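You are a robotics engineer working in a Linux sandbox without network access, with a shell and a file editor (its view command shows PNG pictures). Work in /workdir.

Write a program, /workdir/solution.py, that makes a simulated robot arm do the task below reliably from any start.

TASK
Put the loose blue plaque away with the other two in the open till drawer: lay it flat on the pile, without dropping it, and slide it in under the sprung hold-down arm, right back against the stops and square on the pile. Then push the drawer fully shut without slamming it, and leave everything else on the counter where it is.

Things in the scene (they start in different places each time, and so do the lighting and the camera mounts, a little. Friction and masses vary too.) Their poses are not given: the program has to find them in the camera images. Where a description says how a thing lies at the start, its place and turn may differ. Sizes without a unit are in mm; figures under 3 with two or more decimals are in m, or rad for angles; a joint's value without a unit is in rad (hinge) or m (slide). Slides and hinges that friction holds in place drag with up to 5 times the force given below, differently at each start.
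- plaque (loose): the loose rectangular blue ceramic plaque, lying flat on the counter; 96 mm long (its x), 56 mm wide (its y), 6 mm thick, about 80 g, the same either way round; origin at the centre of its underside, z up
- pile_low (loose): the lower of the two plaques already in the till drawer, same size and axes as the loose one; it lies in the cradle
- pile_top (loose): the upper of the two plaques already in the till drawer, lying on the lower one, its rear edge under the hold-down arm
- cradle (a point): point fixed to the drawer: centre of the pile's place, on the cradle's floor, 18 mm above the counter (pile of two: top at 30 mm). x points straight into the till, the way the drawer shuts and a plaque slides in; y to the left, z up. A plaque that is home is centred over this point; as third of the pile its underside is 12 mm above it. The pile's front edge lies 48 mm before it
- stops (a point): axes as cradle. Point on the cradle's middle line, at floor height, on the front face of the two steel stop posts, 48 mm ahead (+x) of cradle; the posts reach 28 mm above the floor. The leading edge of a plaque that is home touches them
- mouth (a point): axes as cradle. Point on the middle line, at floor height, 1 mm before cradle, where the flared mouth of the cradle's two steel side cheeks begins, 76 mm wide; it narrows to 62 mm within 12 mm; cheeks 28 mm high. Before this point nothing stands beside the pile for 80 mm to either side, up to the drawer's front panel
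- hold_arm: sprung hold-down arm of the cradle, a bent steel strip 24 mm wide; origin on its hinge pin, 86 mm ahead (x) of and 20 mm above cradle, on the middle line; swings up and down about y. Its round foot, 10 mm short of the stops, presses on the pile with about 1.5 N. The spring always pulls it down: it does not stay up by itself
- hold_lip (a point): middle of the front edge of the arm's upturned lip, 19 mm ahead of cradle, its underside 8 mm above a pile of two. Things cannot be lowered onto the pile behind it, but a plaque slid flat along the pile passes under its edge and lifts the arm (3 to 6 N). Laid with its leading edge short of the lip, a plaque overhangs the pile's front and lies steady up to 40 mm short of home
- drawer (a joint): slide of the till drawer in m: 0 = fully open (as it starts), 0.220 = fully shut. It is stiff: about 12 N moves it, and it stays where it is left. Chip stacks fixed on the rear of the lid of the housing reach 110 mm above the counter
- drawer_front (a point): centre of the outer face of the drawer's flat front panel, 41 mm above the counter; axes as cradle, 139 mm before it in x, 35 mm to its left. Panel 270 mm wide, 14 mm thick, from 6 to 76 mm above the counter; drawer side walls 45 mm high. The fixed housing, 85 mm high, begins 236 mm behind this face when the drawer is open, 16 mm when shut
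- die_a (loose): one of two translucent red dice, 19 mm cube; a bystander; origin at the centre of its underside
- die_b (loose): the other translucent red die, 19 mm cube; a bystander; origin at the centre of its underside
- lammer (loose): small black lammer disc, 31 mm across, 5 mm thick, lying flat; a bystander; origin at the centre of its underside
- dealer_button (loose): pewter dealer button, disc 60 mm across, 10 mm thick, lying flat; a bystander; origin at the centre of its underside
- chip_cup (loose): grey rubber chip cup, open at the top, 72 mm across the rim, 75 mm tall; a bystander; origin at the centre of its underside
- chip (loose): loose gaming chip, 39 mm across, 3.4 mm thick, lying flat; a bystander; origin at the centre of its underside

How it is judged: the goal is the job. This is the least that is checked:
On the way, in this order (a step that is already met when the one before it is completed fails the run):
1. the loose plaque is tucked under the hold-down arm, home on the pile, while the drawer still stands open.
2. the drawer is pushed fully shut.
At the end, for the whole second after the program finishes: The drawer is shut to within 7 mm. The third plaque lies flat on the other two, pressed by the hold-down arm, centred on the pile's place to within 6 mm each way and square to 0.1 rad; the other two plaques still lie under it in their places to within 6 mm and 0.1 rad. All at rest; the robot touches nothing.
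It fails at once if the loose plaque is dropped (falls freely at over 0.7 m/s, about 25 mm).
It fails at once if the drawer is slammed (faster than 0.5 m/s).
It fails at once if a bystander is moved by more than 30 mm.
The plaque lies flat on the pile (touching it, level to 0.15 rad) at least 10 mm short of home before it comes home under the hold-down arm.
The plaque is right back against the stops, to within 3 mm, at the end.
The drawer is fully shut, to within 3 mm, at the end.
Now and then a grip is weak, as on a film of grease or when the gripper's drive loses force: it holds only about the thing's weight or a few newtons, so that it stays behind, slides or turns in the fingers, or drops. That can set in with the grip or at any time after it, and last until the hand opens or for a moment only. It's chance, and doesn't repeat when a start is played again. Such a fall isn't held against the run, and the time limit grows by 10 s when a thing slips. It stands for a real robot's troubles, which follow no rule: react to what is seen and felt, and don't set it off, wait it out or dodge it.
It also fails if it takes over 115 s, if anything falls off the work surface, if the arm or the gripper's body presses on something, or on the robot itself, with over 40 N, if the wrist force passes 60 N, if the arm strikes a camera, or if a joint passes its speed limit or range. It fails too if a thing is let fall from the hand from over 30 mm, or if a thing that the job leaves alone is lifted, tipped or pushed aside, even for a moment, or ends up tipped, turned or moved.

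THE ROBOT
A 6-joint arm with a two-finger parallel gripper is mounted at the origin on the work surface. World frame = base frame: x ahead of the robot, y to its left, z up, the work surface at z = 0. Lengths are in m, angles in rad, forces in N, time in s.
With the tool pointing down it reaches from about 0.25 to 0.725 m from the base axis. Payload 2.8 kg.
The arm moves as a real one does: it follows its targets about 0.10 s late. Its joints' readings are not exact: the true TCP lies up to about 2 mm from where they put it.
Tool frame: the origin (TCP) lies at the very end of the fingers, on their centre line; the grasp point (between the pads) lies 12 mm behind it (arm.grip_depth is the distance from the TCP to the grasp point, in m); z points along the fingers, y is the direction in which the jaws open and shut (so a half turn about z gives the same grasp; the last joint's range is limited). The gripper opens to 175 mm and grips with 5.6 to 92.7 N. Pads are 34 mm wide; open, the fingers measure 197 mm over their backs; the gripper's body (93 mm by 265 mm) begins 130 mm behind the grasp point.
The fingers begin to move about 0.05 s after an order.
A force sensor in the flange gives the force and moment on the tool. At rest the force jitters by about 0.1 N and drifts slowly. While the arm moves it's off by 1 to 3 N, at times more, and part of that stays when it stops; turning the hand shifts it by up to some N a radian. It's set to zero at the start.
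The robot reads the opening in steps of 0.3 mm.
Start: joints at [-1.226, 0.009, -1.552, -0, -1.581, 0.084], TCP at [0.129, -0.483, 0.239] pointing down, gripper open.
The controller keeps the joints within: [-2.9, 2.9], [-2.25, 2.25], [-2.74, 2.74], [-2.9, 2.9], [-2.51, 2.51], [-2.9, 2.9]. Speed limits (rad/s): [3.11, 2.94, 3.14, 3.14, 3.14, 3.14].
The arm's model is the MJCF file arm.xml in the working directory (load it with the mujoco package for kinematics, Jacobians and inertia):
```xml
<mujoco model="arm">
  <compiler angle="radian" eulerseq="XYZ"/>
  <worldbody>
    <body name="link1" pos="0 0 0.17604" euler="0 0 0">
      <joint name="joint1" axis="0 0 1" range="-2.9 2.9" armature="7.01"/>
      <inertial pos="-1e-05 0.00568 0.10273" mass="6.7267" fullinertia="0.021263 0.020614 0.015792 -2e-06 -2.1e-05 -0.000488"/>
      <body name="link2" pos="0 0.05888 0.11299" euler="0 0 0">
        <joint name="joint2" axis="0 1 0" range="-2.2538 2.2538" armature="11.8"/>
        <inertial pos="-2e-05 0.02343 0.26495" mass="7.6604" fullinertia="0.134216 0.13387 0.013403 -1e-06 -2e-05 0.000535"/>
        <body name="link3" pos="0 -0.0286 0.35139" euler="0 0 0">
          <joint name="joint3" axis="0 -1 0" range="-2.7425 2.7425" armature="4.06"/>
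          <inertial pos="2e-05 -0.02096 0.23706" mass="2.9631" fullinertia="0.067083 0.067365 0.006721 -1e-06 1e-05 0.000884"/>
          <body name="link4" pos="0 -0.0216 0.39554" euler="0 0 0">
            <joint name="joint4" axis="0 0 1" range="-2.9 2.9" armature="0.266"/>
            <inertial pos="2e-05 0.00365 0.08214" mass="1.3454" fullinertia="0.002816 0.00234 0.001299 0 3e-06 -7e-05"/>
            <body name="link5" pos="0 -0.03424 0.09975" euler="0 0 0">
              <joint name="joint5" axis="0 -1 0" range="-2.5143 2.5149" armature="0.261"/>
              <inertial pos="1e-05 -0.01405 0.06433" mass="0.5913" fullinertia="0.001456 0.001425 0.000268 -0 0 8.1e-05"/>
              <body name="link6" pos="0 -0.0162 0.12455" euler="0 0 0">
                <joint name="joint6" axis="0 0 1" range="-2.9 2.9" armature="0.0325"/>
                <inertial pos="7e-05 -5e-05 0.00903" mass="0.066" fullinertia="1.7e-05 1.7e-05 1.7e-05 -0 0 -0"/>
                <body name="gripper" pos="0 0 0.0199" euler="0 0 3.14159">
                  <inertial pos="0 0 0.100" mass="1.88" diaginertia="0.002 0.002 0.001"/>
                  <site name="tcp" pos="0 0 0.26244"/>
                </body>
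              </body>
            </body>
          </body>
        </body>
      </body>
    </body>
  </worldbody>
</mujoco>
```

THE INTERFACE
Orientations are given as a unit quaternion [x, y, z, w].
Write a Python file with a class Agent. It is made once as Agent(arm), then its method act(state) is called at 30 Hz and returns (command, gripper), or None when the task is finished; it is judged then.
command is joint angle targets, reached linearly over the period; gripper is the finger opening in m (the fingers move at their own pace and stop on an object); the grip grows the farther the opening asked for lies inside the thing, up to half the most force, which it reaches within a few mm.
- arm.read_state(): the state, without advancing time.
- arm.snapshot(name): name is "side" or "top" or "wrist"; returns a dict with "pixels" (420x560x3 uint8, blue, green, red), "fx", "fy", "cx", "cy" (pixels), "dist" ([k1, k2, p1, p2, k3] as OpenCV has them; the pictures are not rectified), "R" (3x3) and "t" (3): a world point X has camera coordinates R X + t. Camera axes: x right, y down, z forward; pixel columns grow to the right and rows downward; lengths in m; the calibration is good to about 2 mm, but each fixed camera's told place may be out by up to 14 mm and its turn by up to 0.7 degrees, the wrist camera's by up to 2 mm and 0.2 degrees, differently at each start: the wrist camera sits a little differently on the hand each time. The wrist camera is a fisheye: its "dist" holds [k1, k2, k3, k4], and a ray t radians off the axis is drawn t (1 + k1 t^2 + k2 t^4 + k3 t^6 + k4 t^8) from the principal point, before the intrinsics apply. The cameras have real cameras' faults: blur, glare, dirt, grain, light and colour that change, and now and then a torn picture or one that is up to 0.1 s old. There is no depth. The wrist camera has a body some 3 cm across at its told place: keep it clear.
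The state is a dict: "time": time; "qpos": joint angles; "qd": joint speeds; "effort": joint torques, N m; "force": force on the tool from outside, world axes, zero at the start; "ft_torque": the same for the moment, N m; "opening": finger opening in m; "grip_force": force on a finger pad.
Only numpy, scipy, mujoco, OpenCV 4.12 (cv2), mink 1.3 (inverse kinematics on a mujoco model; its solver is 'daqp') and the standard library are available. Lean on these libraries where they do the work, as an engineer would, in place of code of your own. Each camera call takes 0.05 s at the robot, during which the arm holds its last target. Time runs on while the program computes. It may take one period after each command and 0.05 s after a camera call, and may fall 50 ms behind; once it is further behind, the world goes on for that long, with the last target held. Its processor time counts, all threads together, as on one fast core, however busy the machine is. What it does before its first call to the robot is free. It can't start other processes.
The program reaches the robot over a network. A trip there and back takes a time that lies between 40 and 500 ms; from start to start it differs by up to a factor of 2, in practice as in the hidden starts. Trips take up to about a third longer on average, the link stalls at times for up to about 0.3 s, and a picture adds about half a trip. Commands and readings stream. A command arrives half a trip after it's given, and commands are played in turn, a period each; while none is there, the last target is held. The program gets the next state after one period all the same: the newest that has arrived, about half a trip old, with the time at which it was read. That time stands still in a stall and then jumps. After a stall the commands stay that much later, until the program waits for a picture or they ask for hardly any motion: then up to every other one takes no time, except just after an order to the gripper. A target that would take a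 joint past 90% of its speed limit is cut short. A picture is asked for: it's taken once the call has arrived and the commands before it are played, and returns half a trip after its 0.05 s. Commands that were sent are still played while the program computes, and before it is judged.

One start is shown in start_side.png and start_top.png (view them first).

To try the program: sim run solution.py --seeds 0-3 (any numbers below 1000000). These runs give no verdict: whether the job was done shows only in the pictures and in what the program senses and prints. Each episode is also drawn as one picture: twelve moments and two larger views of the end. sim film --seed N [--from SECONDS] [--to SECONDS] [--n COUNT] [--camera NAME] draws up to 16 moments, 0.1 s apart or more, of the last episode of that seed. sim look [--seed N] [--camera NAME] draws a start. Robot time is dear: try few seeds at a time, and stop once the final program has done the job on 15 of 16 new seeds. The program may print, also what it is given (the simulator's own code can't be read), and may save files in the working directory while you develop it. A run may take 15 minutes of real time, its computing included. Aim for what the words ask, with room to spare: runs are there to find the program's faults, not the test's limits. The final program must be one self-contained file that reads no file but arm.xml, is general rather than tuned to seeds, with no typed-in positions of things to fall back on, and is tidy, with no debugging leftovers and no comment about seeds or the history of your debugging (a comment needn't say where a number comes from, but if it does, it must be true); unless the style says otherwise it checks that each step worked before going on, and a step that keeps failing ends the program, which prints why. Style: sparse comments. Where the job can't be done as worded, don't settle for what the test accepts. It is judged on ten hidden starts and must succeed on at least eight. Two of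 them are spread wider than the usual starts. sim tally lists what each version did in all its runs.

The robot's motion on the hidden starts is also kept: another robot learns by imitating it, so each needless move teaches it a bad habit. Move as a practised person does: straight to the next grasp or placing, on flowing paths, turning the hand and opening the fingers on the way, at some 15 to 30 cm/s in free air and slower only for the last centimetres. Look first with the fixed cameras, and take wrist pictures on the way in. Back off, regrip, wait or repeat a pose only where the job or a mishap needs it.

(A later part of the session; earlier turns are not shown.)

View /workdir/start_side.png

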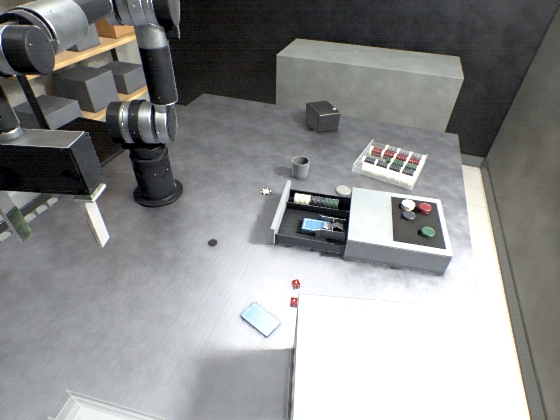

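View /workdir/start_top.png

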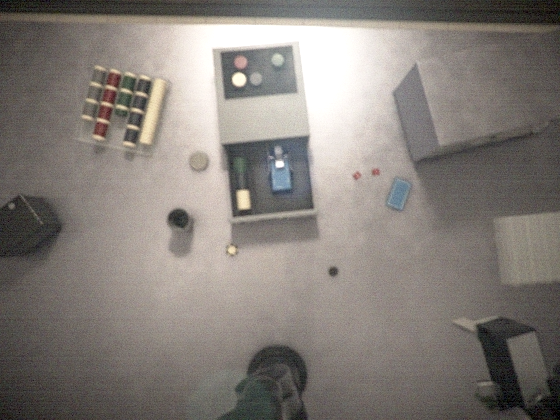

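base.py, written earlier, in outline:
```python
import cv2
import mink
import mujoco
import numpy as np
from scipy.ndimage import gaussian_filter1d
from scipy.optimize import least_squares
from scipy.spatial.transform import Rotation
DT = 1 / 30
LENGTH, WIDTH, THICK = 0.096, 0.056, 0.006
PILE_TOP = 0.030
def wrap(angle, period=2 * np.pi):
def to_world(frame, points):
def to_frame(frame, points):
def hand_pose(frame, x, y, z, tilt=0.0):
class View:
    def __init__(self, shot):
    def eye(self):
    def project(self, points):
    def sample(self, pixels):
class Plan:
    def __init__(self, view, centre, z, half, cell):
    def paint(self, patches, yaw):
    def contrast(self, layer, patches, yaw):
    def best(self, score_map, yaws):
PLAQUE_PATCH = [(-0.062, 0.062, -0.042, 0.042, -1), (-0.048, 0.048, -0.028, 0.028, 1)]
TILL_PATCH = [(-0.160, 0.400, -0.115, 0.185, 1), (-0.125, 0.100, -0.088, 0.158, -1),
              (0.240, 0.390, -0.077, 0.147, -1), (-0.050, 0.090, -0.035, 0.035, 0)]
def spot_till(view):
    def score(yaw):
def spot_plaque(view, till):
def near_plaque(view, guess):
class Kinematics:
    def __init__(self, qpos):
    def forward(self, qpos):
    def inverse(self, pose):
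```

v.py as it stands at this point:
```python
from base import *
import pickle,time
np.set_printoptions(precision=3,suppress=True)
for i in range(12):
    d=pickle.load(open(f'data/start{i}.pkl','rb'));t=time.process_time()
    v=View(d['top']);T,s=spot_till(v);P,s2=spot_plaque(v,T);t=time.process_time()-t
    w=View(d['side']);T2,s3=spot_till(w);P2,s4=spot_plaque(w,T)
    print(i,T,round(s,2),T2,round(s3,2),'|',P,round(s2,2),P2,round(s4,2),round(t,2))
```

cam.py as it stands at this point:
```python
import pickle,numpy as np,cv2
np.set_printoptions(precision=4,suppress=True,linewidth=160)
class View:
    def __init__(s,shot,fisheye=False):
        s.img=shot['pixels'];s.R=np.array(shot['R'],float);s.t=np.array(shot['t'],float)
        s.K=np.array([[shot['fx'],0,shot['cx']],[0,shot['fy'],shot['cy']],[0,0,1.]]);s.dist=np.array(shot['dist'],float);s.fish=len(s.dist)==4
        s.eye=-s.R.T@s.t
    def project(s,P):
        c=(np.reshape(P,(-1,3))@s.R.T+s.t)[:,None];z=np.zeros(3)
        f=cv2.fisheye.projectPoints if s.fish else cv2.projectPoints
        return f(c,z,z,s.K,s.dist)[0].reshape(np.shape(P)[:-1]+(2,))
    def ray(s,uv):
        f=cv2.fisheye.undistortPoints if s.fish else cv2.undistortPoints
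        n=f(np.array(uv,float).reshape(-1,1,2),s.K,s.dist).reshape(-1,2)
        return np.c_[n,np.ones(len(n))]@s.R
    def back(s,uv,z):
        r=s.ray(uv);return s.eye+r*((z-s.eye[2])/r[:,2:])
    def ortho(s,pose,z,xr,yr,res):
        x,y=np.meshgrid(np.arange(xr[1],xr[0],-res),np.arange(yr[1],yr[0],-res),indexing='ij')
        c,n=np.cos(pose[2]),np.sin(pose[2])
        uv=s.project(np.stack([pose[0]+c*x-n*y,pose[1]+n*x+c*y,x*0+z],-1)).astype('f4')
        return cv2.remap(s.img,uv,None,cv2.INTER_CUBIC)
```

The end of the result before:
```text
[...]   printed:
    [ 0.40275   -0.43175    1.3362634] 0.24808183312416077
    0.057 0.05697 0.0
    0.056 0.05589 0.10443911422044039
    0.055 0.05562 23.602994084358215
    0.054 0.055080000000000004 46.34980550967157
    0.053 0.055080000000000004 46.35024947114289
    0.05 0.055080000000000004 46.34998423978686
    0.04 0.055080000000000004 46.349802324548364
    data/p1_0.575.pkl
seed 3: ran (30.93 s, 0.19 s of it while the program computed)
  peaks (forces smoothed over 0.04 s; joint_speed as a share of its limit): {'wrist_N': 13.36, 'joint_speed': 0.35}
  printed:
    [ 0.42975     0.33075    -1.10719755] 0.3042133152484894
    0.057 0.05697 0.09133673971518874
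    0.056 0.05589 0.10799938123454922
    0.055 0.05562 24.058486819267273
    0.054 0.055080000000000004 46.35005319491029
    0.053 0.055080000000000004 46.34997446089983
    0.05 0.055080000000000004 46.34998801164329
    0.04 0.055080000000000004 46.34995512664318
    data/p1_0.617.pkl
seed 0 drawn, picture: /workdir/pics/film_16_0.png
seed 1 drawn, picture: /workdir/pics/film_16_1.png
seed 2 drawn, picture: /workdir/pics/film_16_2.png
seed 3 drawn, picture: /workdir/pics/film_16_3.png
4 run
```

```bash
cd /workdir; cat > v.py <<'E'
from base import *
import pickle,time
np.set_printoptions(precision=2,suppress=True,linewidth=150)
o=[]
for n in ['0.599','0.563','0.575','0.617']:
    log,pics,T,P=pickle.load(open(f'data/p1_{n}.pkl','rb'))
    o.append(np.hstack([pics[k]['pixels'] for k in ['w1','w4','w6']]))
    print(n)
    L=[l for l in log if l[0]=='touch']
    for l in L[::10]+[l for l in log if l[0]=='up'][::8]+[l for l in log if l[0]=='grip'][::50]+[l for l in log if l[0]=='carry'][::20]: print(l[0],round(l[4]['time'],2),round(l[1][2]*1e3,2),round(l[2][2]*1e3,2),(l[2]-l[1])[:2]*1e3,l[4]['force'],round(l[4]['grip_force'],1))
cv2.imwrite('pics/a.png',np.vstack(o))
E
python v.py
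```

View /workdir/pics/a.png

```text
0.599
touch 6.98 4.0 3.88 [-0.05  0.01] [-4.9  -8.07  0.33] 0.0
touch 7.93 3.75 3.88 [-0.04  0.02] [-4.47 -8.08  0.04] 0.0
touch 8.28 3.25 3.88 [-0.05  0.02] [-4.48 -7.97  0.01] 0.0
touch 8.62 2.75 3.67 [ 0.05 -0.02] [-4.76 -8.66  0.17] 0.0
touch 8.95 2.25 3.53 [ 0.28 -0.12] [-5.12 -8.15  0.24] 0.0
touch 9.28 1.75 2.67 [ 0.07 -0.03] [-4.91 -8.45  0.68] 0.0
touch 9.62 1.25 2.04 [ 0. -0.] [-4.71 -8.69  0.11] 0.0
touch 9.95 0.75 1.53 [-0.01  0.  ] [-4.8  -9.04  0.72] 0.0
touch 10.28 0.25 1.03 [-0.01  0.  ] [-4.46 -8.8   0.31] 0.0
touch 10.61 -0.25 0.54 [-0.01  0.  ] [-4.85 -8.74  0.23] 0.0
touch 10.93 -0.75 0.07 [-0.04 -0.11] [-4.74 -8.57  0.1 ] 0.0
touch 11.28 -1.0 -0.06 [-0.03 -0.12] [-7.37 -6.66  8.  ] 4.1
touch 11.62 -1.0 -0.08 [-0.02 -0.13] [-8.53 -5.54 13.86] 7.0
up 11.85 -1.0 -0.08 [-0.02 -0.12] [-8.47 -5.62 14.13] 7.0
up 12.11 0.78 -0.08 [-0.01 -0.13] [-8.18 -5.66 13.99] 7.0
up 12.38 2.0 -0.08 [-0.01 -0.13] [-8.37 -5.33 13.66] 7.0
up 12.65 2.0 -0.08 [-0.01 -0.13] [-8.16 -5.48 14.17] 7.0
grip 12.92 2.0 -0.08 [-0.02 -0.13] [-7.61 -5.87 13.36] 6.7
grip 14.58 2.0 1.94 [-0.14 -0.07] [-5.28 -8.14 -0.67] 0.1
grip 16.25 2.0 2.01 [-0.06 -0.11] [-5.   -8.52 -0.78] 46.3
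grip 17.92 2.0 2.01 [-0.06 -0.11] [-5.26 -8.5  -0.55] 46.3
carry 19.22 2.05 2.01 [-0.05 -0.11] [-4.99 -8.36 -0.78] 46.3
carry 20.53 98.39 6.75 [-2.79 -3.85] [-4.66 -8.74 -2.64] 46.3
carry 21.19 110.0 110.6 [ -54.95 -122.  ] [-4.83 -9.59  1.1 ] 46.3
carry 21.87 110.0 113.6 [-33.29 -75.71] [-5.83 -3.78  1.18] 46.3
carry 23.18 90.65 110.31 [-5.61  0.68] [-5.55 -2.36 -0.83] 46.3
carry 23.84 60.0 70.88 [-4.35  1.77] [-4.58 -1.86 -1.46] 46.3
carry 25.13 99.79 60.08 [19.96 -2.91] [-5.68 -1.79 -1.55] 46.3
carry 25.81 100.0 102.34 [15.71 -3.78] [-6.65 -2.18 -1.18] 46.3
0.563
touch 8.06 4.0 3.89 [ 0.02 -0.04] [-2.86  6.62  0.78] 0.0
touch 8.9 3.75 3.89 [ 0.02 -0.03] [-2.53  6.61  0.92] 0.0
touch 9.23 3.25 3.89 [ 0.02 -0.04] [-2.66  6.71  0.76] 0.0
touch 9.57 2.75 3.65 [0.09 0.08] [-2.39  6.46  0.62] 0.0
touch 9.9 2.25 3.42 [0.19 0.21] [-2.91  6.67  0.65] 0.0
touch 10.22 1.75 2.43 [ 0.03 -0.01] [-1.92  6.25  0.24] 0.0
touch 10.56 1.25 1.89 [ 0.02 -0.03] [-1.78  6.59  0.33] 0.0
touch 10.9 0.75 1.38 [ 0.02 -0.02] [-1.27  6.53  0.64] 0.0
touch 11.23 0.25 0.87 [ 0.02 -0.03] [-1.71  6.22  0.23] 0.0
touch 11.57 -0.25 0.38 [ 0.02 -0.02] [-1.46  6.21 -0.18] 0.0
touch 11.9 -0.75 -0.08 [ 0.13 -0.09] [-2.18  6.04  1.65] 0.9
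touch 12.23 -1.05 -0.1 [ 0.14 -0.09] [-3.61  4.85  7.07] 3.6
touch 12.56 -1.05 -0.12 [ 0.14 -0.09] [-4.43  4.03 11.6 ] 5.8
up 12.83 -1.05 -0.12 [ 0.14 -0.09] [-4.76  3.98 11.7 ] 5.8
up 13.09 0.73 -0.12 [ 0.14 -0.09] [-4.42  4.21 11.6 ] 5.8
up 13.36 1.95 -0.12 [ 0.14 -0.09] [-4.6   3.97 11.93] 5.8
up 13.63 1.95 -0.12 [ 0.14 -0.09] [-4.81  3.81 11.72] 5.8
grip 13.9 1.95 -0.12 [ 0.14 -0.09] [-4.64  4.31 11.82] 5.8
grip 15.56 1.95 1.93 [ 0.08 -0.04] [-2.09  5.73 -0.31] 0.1
grip 17.23 1.95 1.94 [ 0.07 -0.01] [-2.83  6.04 -0.54] 3.1
grip 18.9 1.95 1.95 [ 0.03 -0.08] [-2.14  6.24 -0.11] 3.1
carry 20.2 2.0 1.95 [ 0.03 -0.08] [-2.28  6.28 -0.04] 3.1
carry 21.35 98.35 18.42 [-2.18  3.32] [-2.73  6.15 -2.3 ] 0.0
carry 22.02 110.0 112.01 [-36.17 103.9 ] [-2.64  6.99 -0.35] 0.0
carry 22.69 110.0 112.0 [-36.58  99.7 ] [1.19 4.63 1.21] 0.0
carry 23.36 110.0 112.19 [-7.46 14.33] [0.54 3.08 0.83] 0.0
carry 24.52 66.13 109.31 [-12.34  -1.68] [1.41 5.26 0.03] 0.0
carry 25.68 61.54 59.6 [-0.16  0.41] [1.58 5.13 0.37] 0.0
carry 26.35 100.0 84.73 [45.41  6.37] [2.15 4.14 0.22] 0.0
0.575
touch 6.73 4.0 3.87 [0.01 0.05] [-1.56  1.4   0.21] 0.0
touch 7.58 3.75 3.87 [0.01 0.05] [-1.31  1.86  0.13] 0.0
touch 7.91 3.25 3.87 [0.01 0.05] [-1.5   1.87  0.03] 0.0
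touch 8.24 2.75 3.63 [ 0.09 -0.02] [-1.72  1.82  0.2 ] 0.0
touch 8.57 2.25 3.49 [ 0.24 -0.16] [-1.32  1.49 -0.25] 0.0
touch 8.91 1.75 2.46 [0.05 0.01] [-1.14  1.14  0.04] 0.0
touch 9.24 1.25 1.9 [0.03 0.03] [-1.35  0.97 -0.35] 0.0
touch 9.57 0.75 1.39 [0.03 0.03] [-2.01  0.57  0.23] 0.0
touch 9.92 0.25 0.88 [0.03 0.03] [-1.92  0.64  0.01] 0.0
touch 10.24 -0.25 0.39 [0.03 0.03] [-1.74  0.75  0.04] 0.0
touch 10.57 -0.75 -0.09 [-0.05 -0.06] [-1.56  0.76 -0.38] 0.0
touch 10.92 -1.15 -0.21 [-0.04 -0.07] [-2.84  2.25  6.29] 3.2
touch 11.25 -1.15 -0.23 [-0.03 -0.08] [-4.14  4.2   9.9 ] 5.2
up 11.58 -1.15 -0.23 [-0.02 -0.08] [-3.58  3.72 10.02] 5.2
up 11.85 0.63 -0.23 [-0.03 -0.08] [-3.86  3.95 10.52] 5.2
up 12.11 1.85 -0.24 [-0.03 -0.08] [-3.9   4.01 10.14] 5.2
up 12.38 1.85 -0.23 [-0.03 -0.08] [-3.94  3.72 10.3 ] 5.2
grip 12.65 1.85 -0.23 [-0.03 -0.08] [-3.97  3.81 10.24] 5.2
grip 14.32 1.85 1.82 [-0.11 -0.01] [-1.26  1.85 -0.39] 0.1
grip 15.97 1.85 1.85 [-0.08 -0.03] [-1.21  1.53 -0.92] 46.3
grip 17.65 1.85 1.86 [-0.07 -0.04] [-0.82  1.28 -0.73] 46.3
carry 18.94 1.9 1.85 [-0.07 -0.04] [-0.99  1.62 -0.72] 46.3
carry 20.23 98.28 18.2 [-1.81 -3.64] [-1.31  1.94 -4.13] 46.3
carry 20.88 110.0 113.22 [ -23.17 -109.86] [-1.96  0.21 -0.09] 46.3
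carry 21.56 110.0 113.3 [ -22.66 -106.23] [-1.24  0.84 -1.15] 46.3
carry 22.23 110.0 113.41 [-21.79 -99.76] [-1.01  0.49 -1.36] 46.3
carry 23.39 108.53 110.32 [-0.31 -0.22] [-0.56  1.33 -0.56] 46.3
carry 24.07 60.0 85.23 [-6.66  2.52] [ 0.06  0.69 -1.6 ] 46.3
carry 25.24 88.46 59.92 [ 1.49 -0.25] [ 0.14  0.97 -1.18] 46.3
carry 25.91 100.0 102.18 [32.44 -4.48] [ 0.86  0.17 -1.75] 46.3
0.617
touch 8.36 4.0 3.99 [-0.03  0.03] [-0.43 -0.35 -0.65] 0.0
touch 9.46 3.75 3.99 [-0.03  0.03] [-0.52 -0.32 -0.51] 0.0
touch 9.78 3.25 3.99 [-0.03  0.02] [-0.29 -0.29 -0.57] 0.0
touch 10.12 2.75 3.94 [0.17 0.21] [-0.1   0.07 -0.63] 0.0
touch 10.45 2.25 3.13 [-0.02  0.02] [-0.79 -0.37 -0.87] 0.0
touch 10.78 1.75 2.63 [-0.03  0.03] [-0.63 -0.3  -0.97] 0.0
touch 11.12 1.25 2.11 [-0.03  0.03] [-0.26  0.03 -0.72] 0.0
touch 11.45 0.75 1.63 [-0.03  0.02] [-0.69  0.25 -1.03] 0.0
touch 11.78 0.25 1.13 [-0.02  0.03] [-1.17 -0.43 -1.1 ] 0.0
touch 12.12 -0.25 0.62 [-0.03  0.03] [-0.69 -0.06 -1.17] 0.0
touch 12.45 -0.75 0.14 [ 0.06 -0.06] [-0.46 -0.54 -0.74] 0.0
touch 12.78 -1.25 -0.07 [ 0.07 -0.05] [-1.55 -0.78  1.79] 1.5
touch 13.12 -1.25 -0.11 [ 0.09 -0.04] [-4.35 -2.02 10.63] 5.8
touch 13.44 -1.25 -0.11 [ 0.1  -0.04] [-4.38 -2.14 11.31] 6.2
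up 13.53 -1.25 -0.11 [ 0.1  -0.03] [-4.44 -2.22 11.41] 6.2
up 13.78 0.53 -0.11 [ 0.09 -0.03] [-4.7  -2.39 11.23] 6.2
up 14.05 1.75 -0.11 [ 0.1  -0.04] [-4.42 -2.29 11.37] 6.2
up 14.31 1.75 -0.11 [ 0.1  -0.03] [-4.54 -2.05 11.18] 6.2
grip 14.57 1.75 -0.11 [ 0.09 -0.04] [-4.13 -1.57 10.88] 6.0
grip 16.26 1.75 1.67 [ 0.09 -0.22] [-0.19 -0.76 -0.47] 0.1
grip 17.92 1.75 1.77 [ 0.14 -0.17] [-0.42 -0.31 -0.67] 46.4
grip 19.58 1.75 1.77 [ 0.14 -0.17] [-0.42 -0.47 -0.83] 46.3
carry 20.89 1.8 1.78 [ 0.15 -0.17] [-0.46 -0.64 -0.57] 46.3
carry 22.29 98.21 3.38 [-1.53  3.82] [ 0.01  0.18 -1.99] 46.3
carry 22.97 110.0 109.13 [-34.43 139.51] [-0.19  2.19  0.66] 46.3
carry 23.62 110.0 113.25 [-35.76 144.01] [ 0.16  0.81 -1.32] 46.3
carry 24.3 110.0 113.72 [-31.09 127.14] [-1.21  0.64 -1.88] 46.3
carry 25.71 105.07 110.13 [-1.5  0.2] [-1.37 -0.27 -1.61] 46.3
carry 26.37 60.0 99.39 [-10.18  -0.9 ] [-0.77 -0.96 -0.58] 46.3
carry 27.77 94.86 59.91 [5.06 0.13] [-1.65 -0.64 -2.51] 46.3
carry 28.43 100.0 100.81 [45.67  2.08] [ 1.21  0.37 -0.24] 46.3
```

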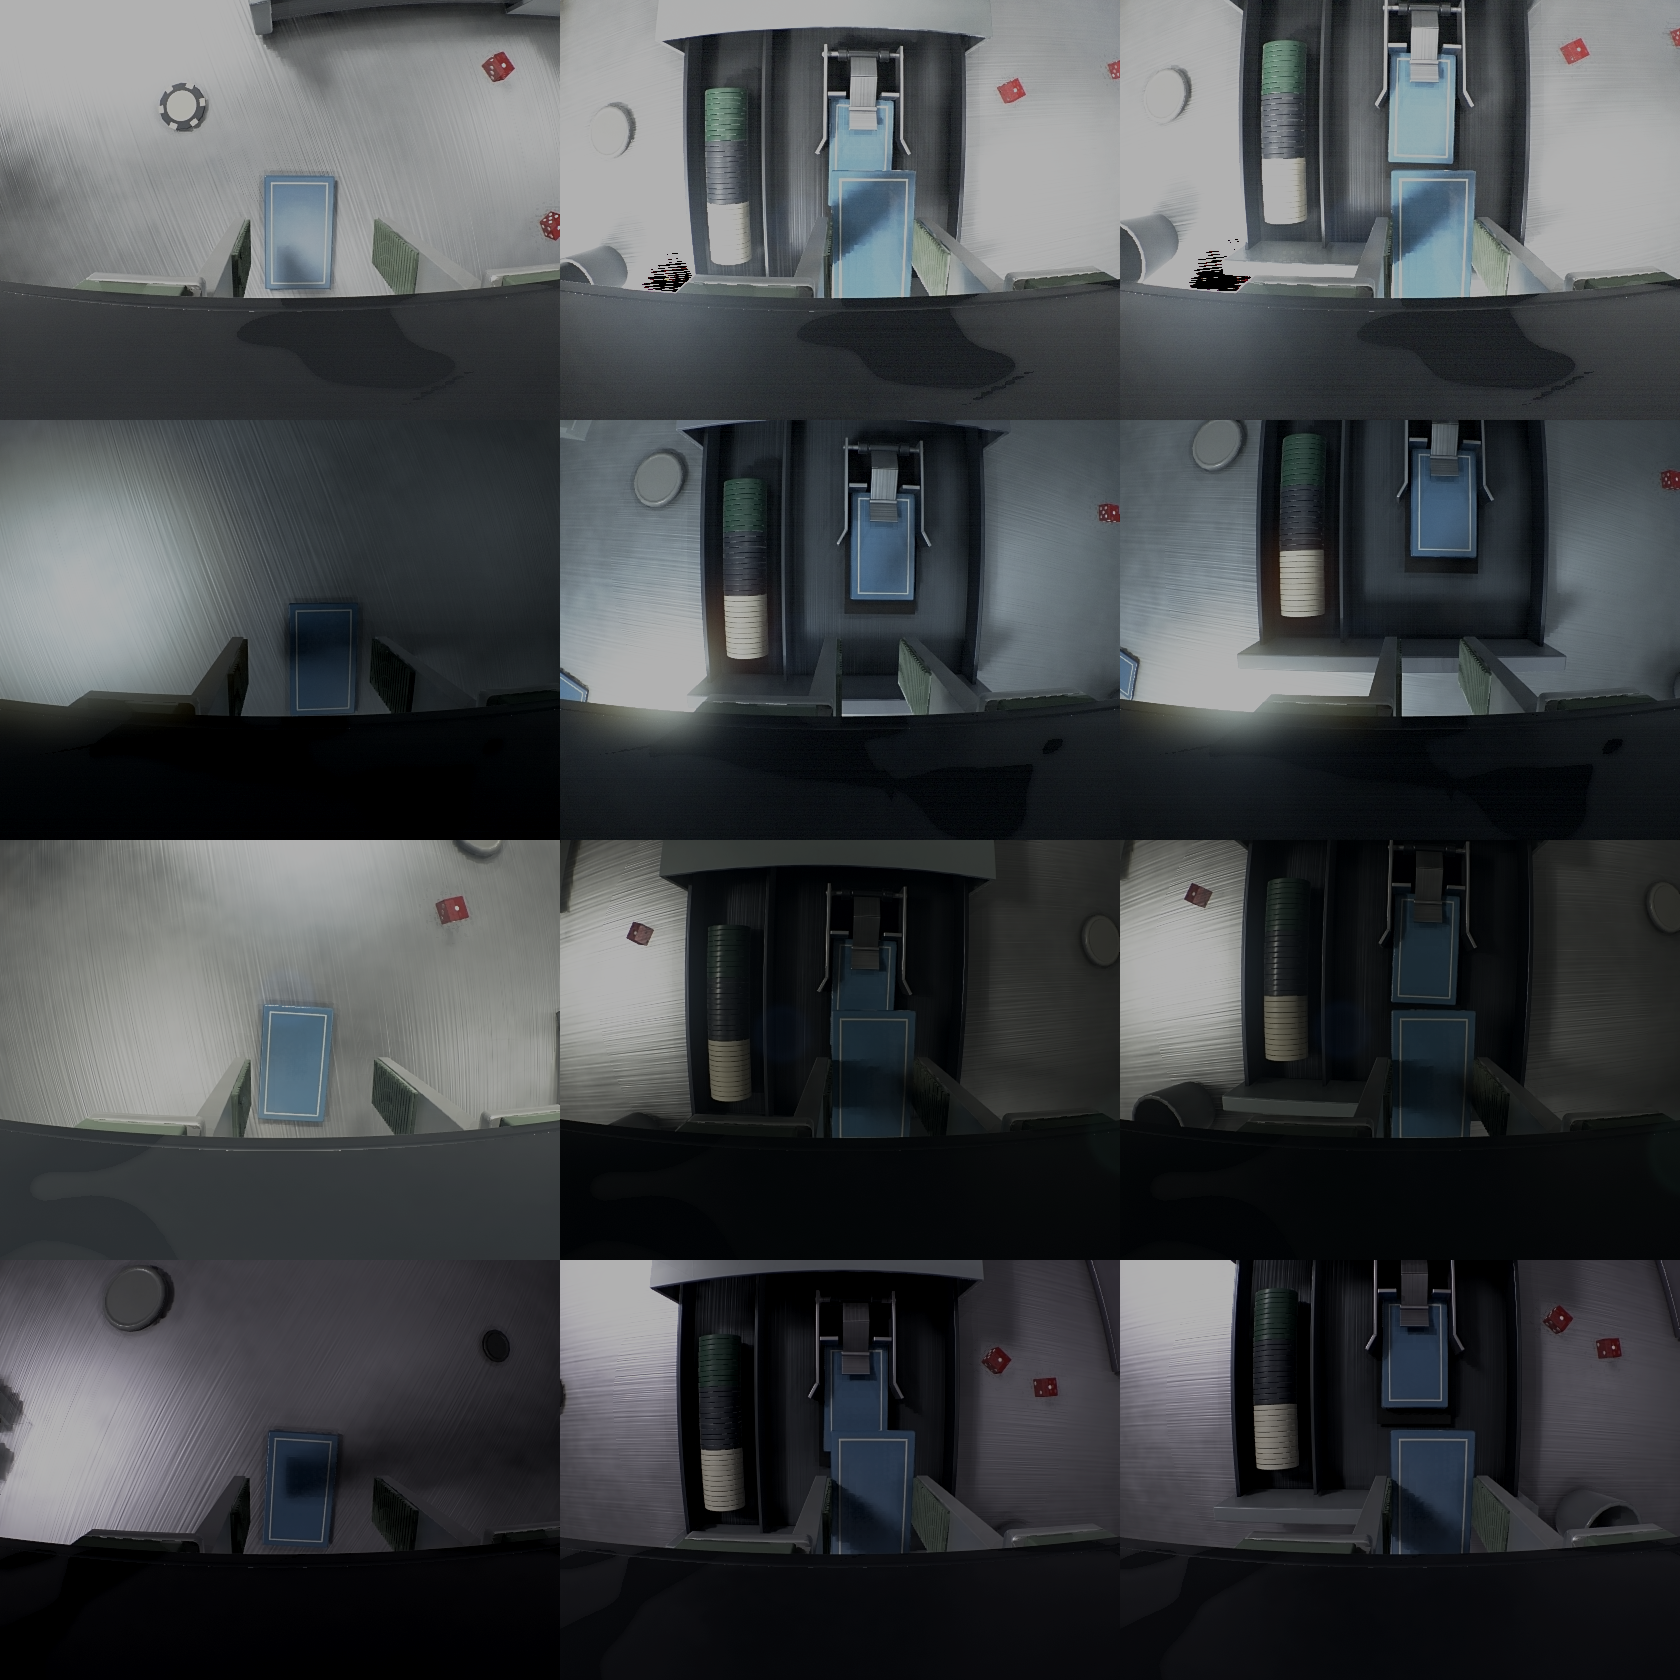

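```bash
cd /workdir; cat > v.py <<'E'
from cam import *
o=[];o2=[]
for n in ['0.599','0.563','0.617']:
    log,pics,T,P=pickle.load(open(f'data/p1_{n}.pkl','rb'))
    def g(im): return (255*(im/im.max())**.6).astype('u1')
    o.append(g(View(pics['w5' if n=='0.563' else 'w4']).ortho(T,.046,(-.07,.11),(-.06,.06),.00025)))
    o2.append(g(View(pics['w1']).ortho(P,.006,(-.06,.06),(-.06,.06),.00025)))
cv2.imwrite('pics/a.png',np.vstack([np.hstack(o),np.hstack(o2)]))
E
python v.py
```

View /workdir/pics/a.png

View /workdir/pics/film_16_2.png

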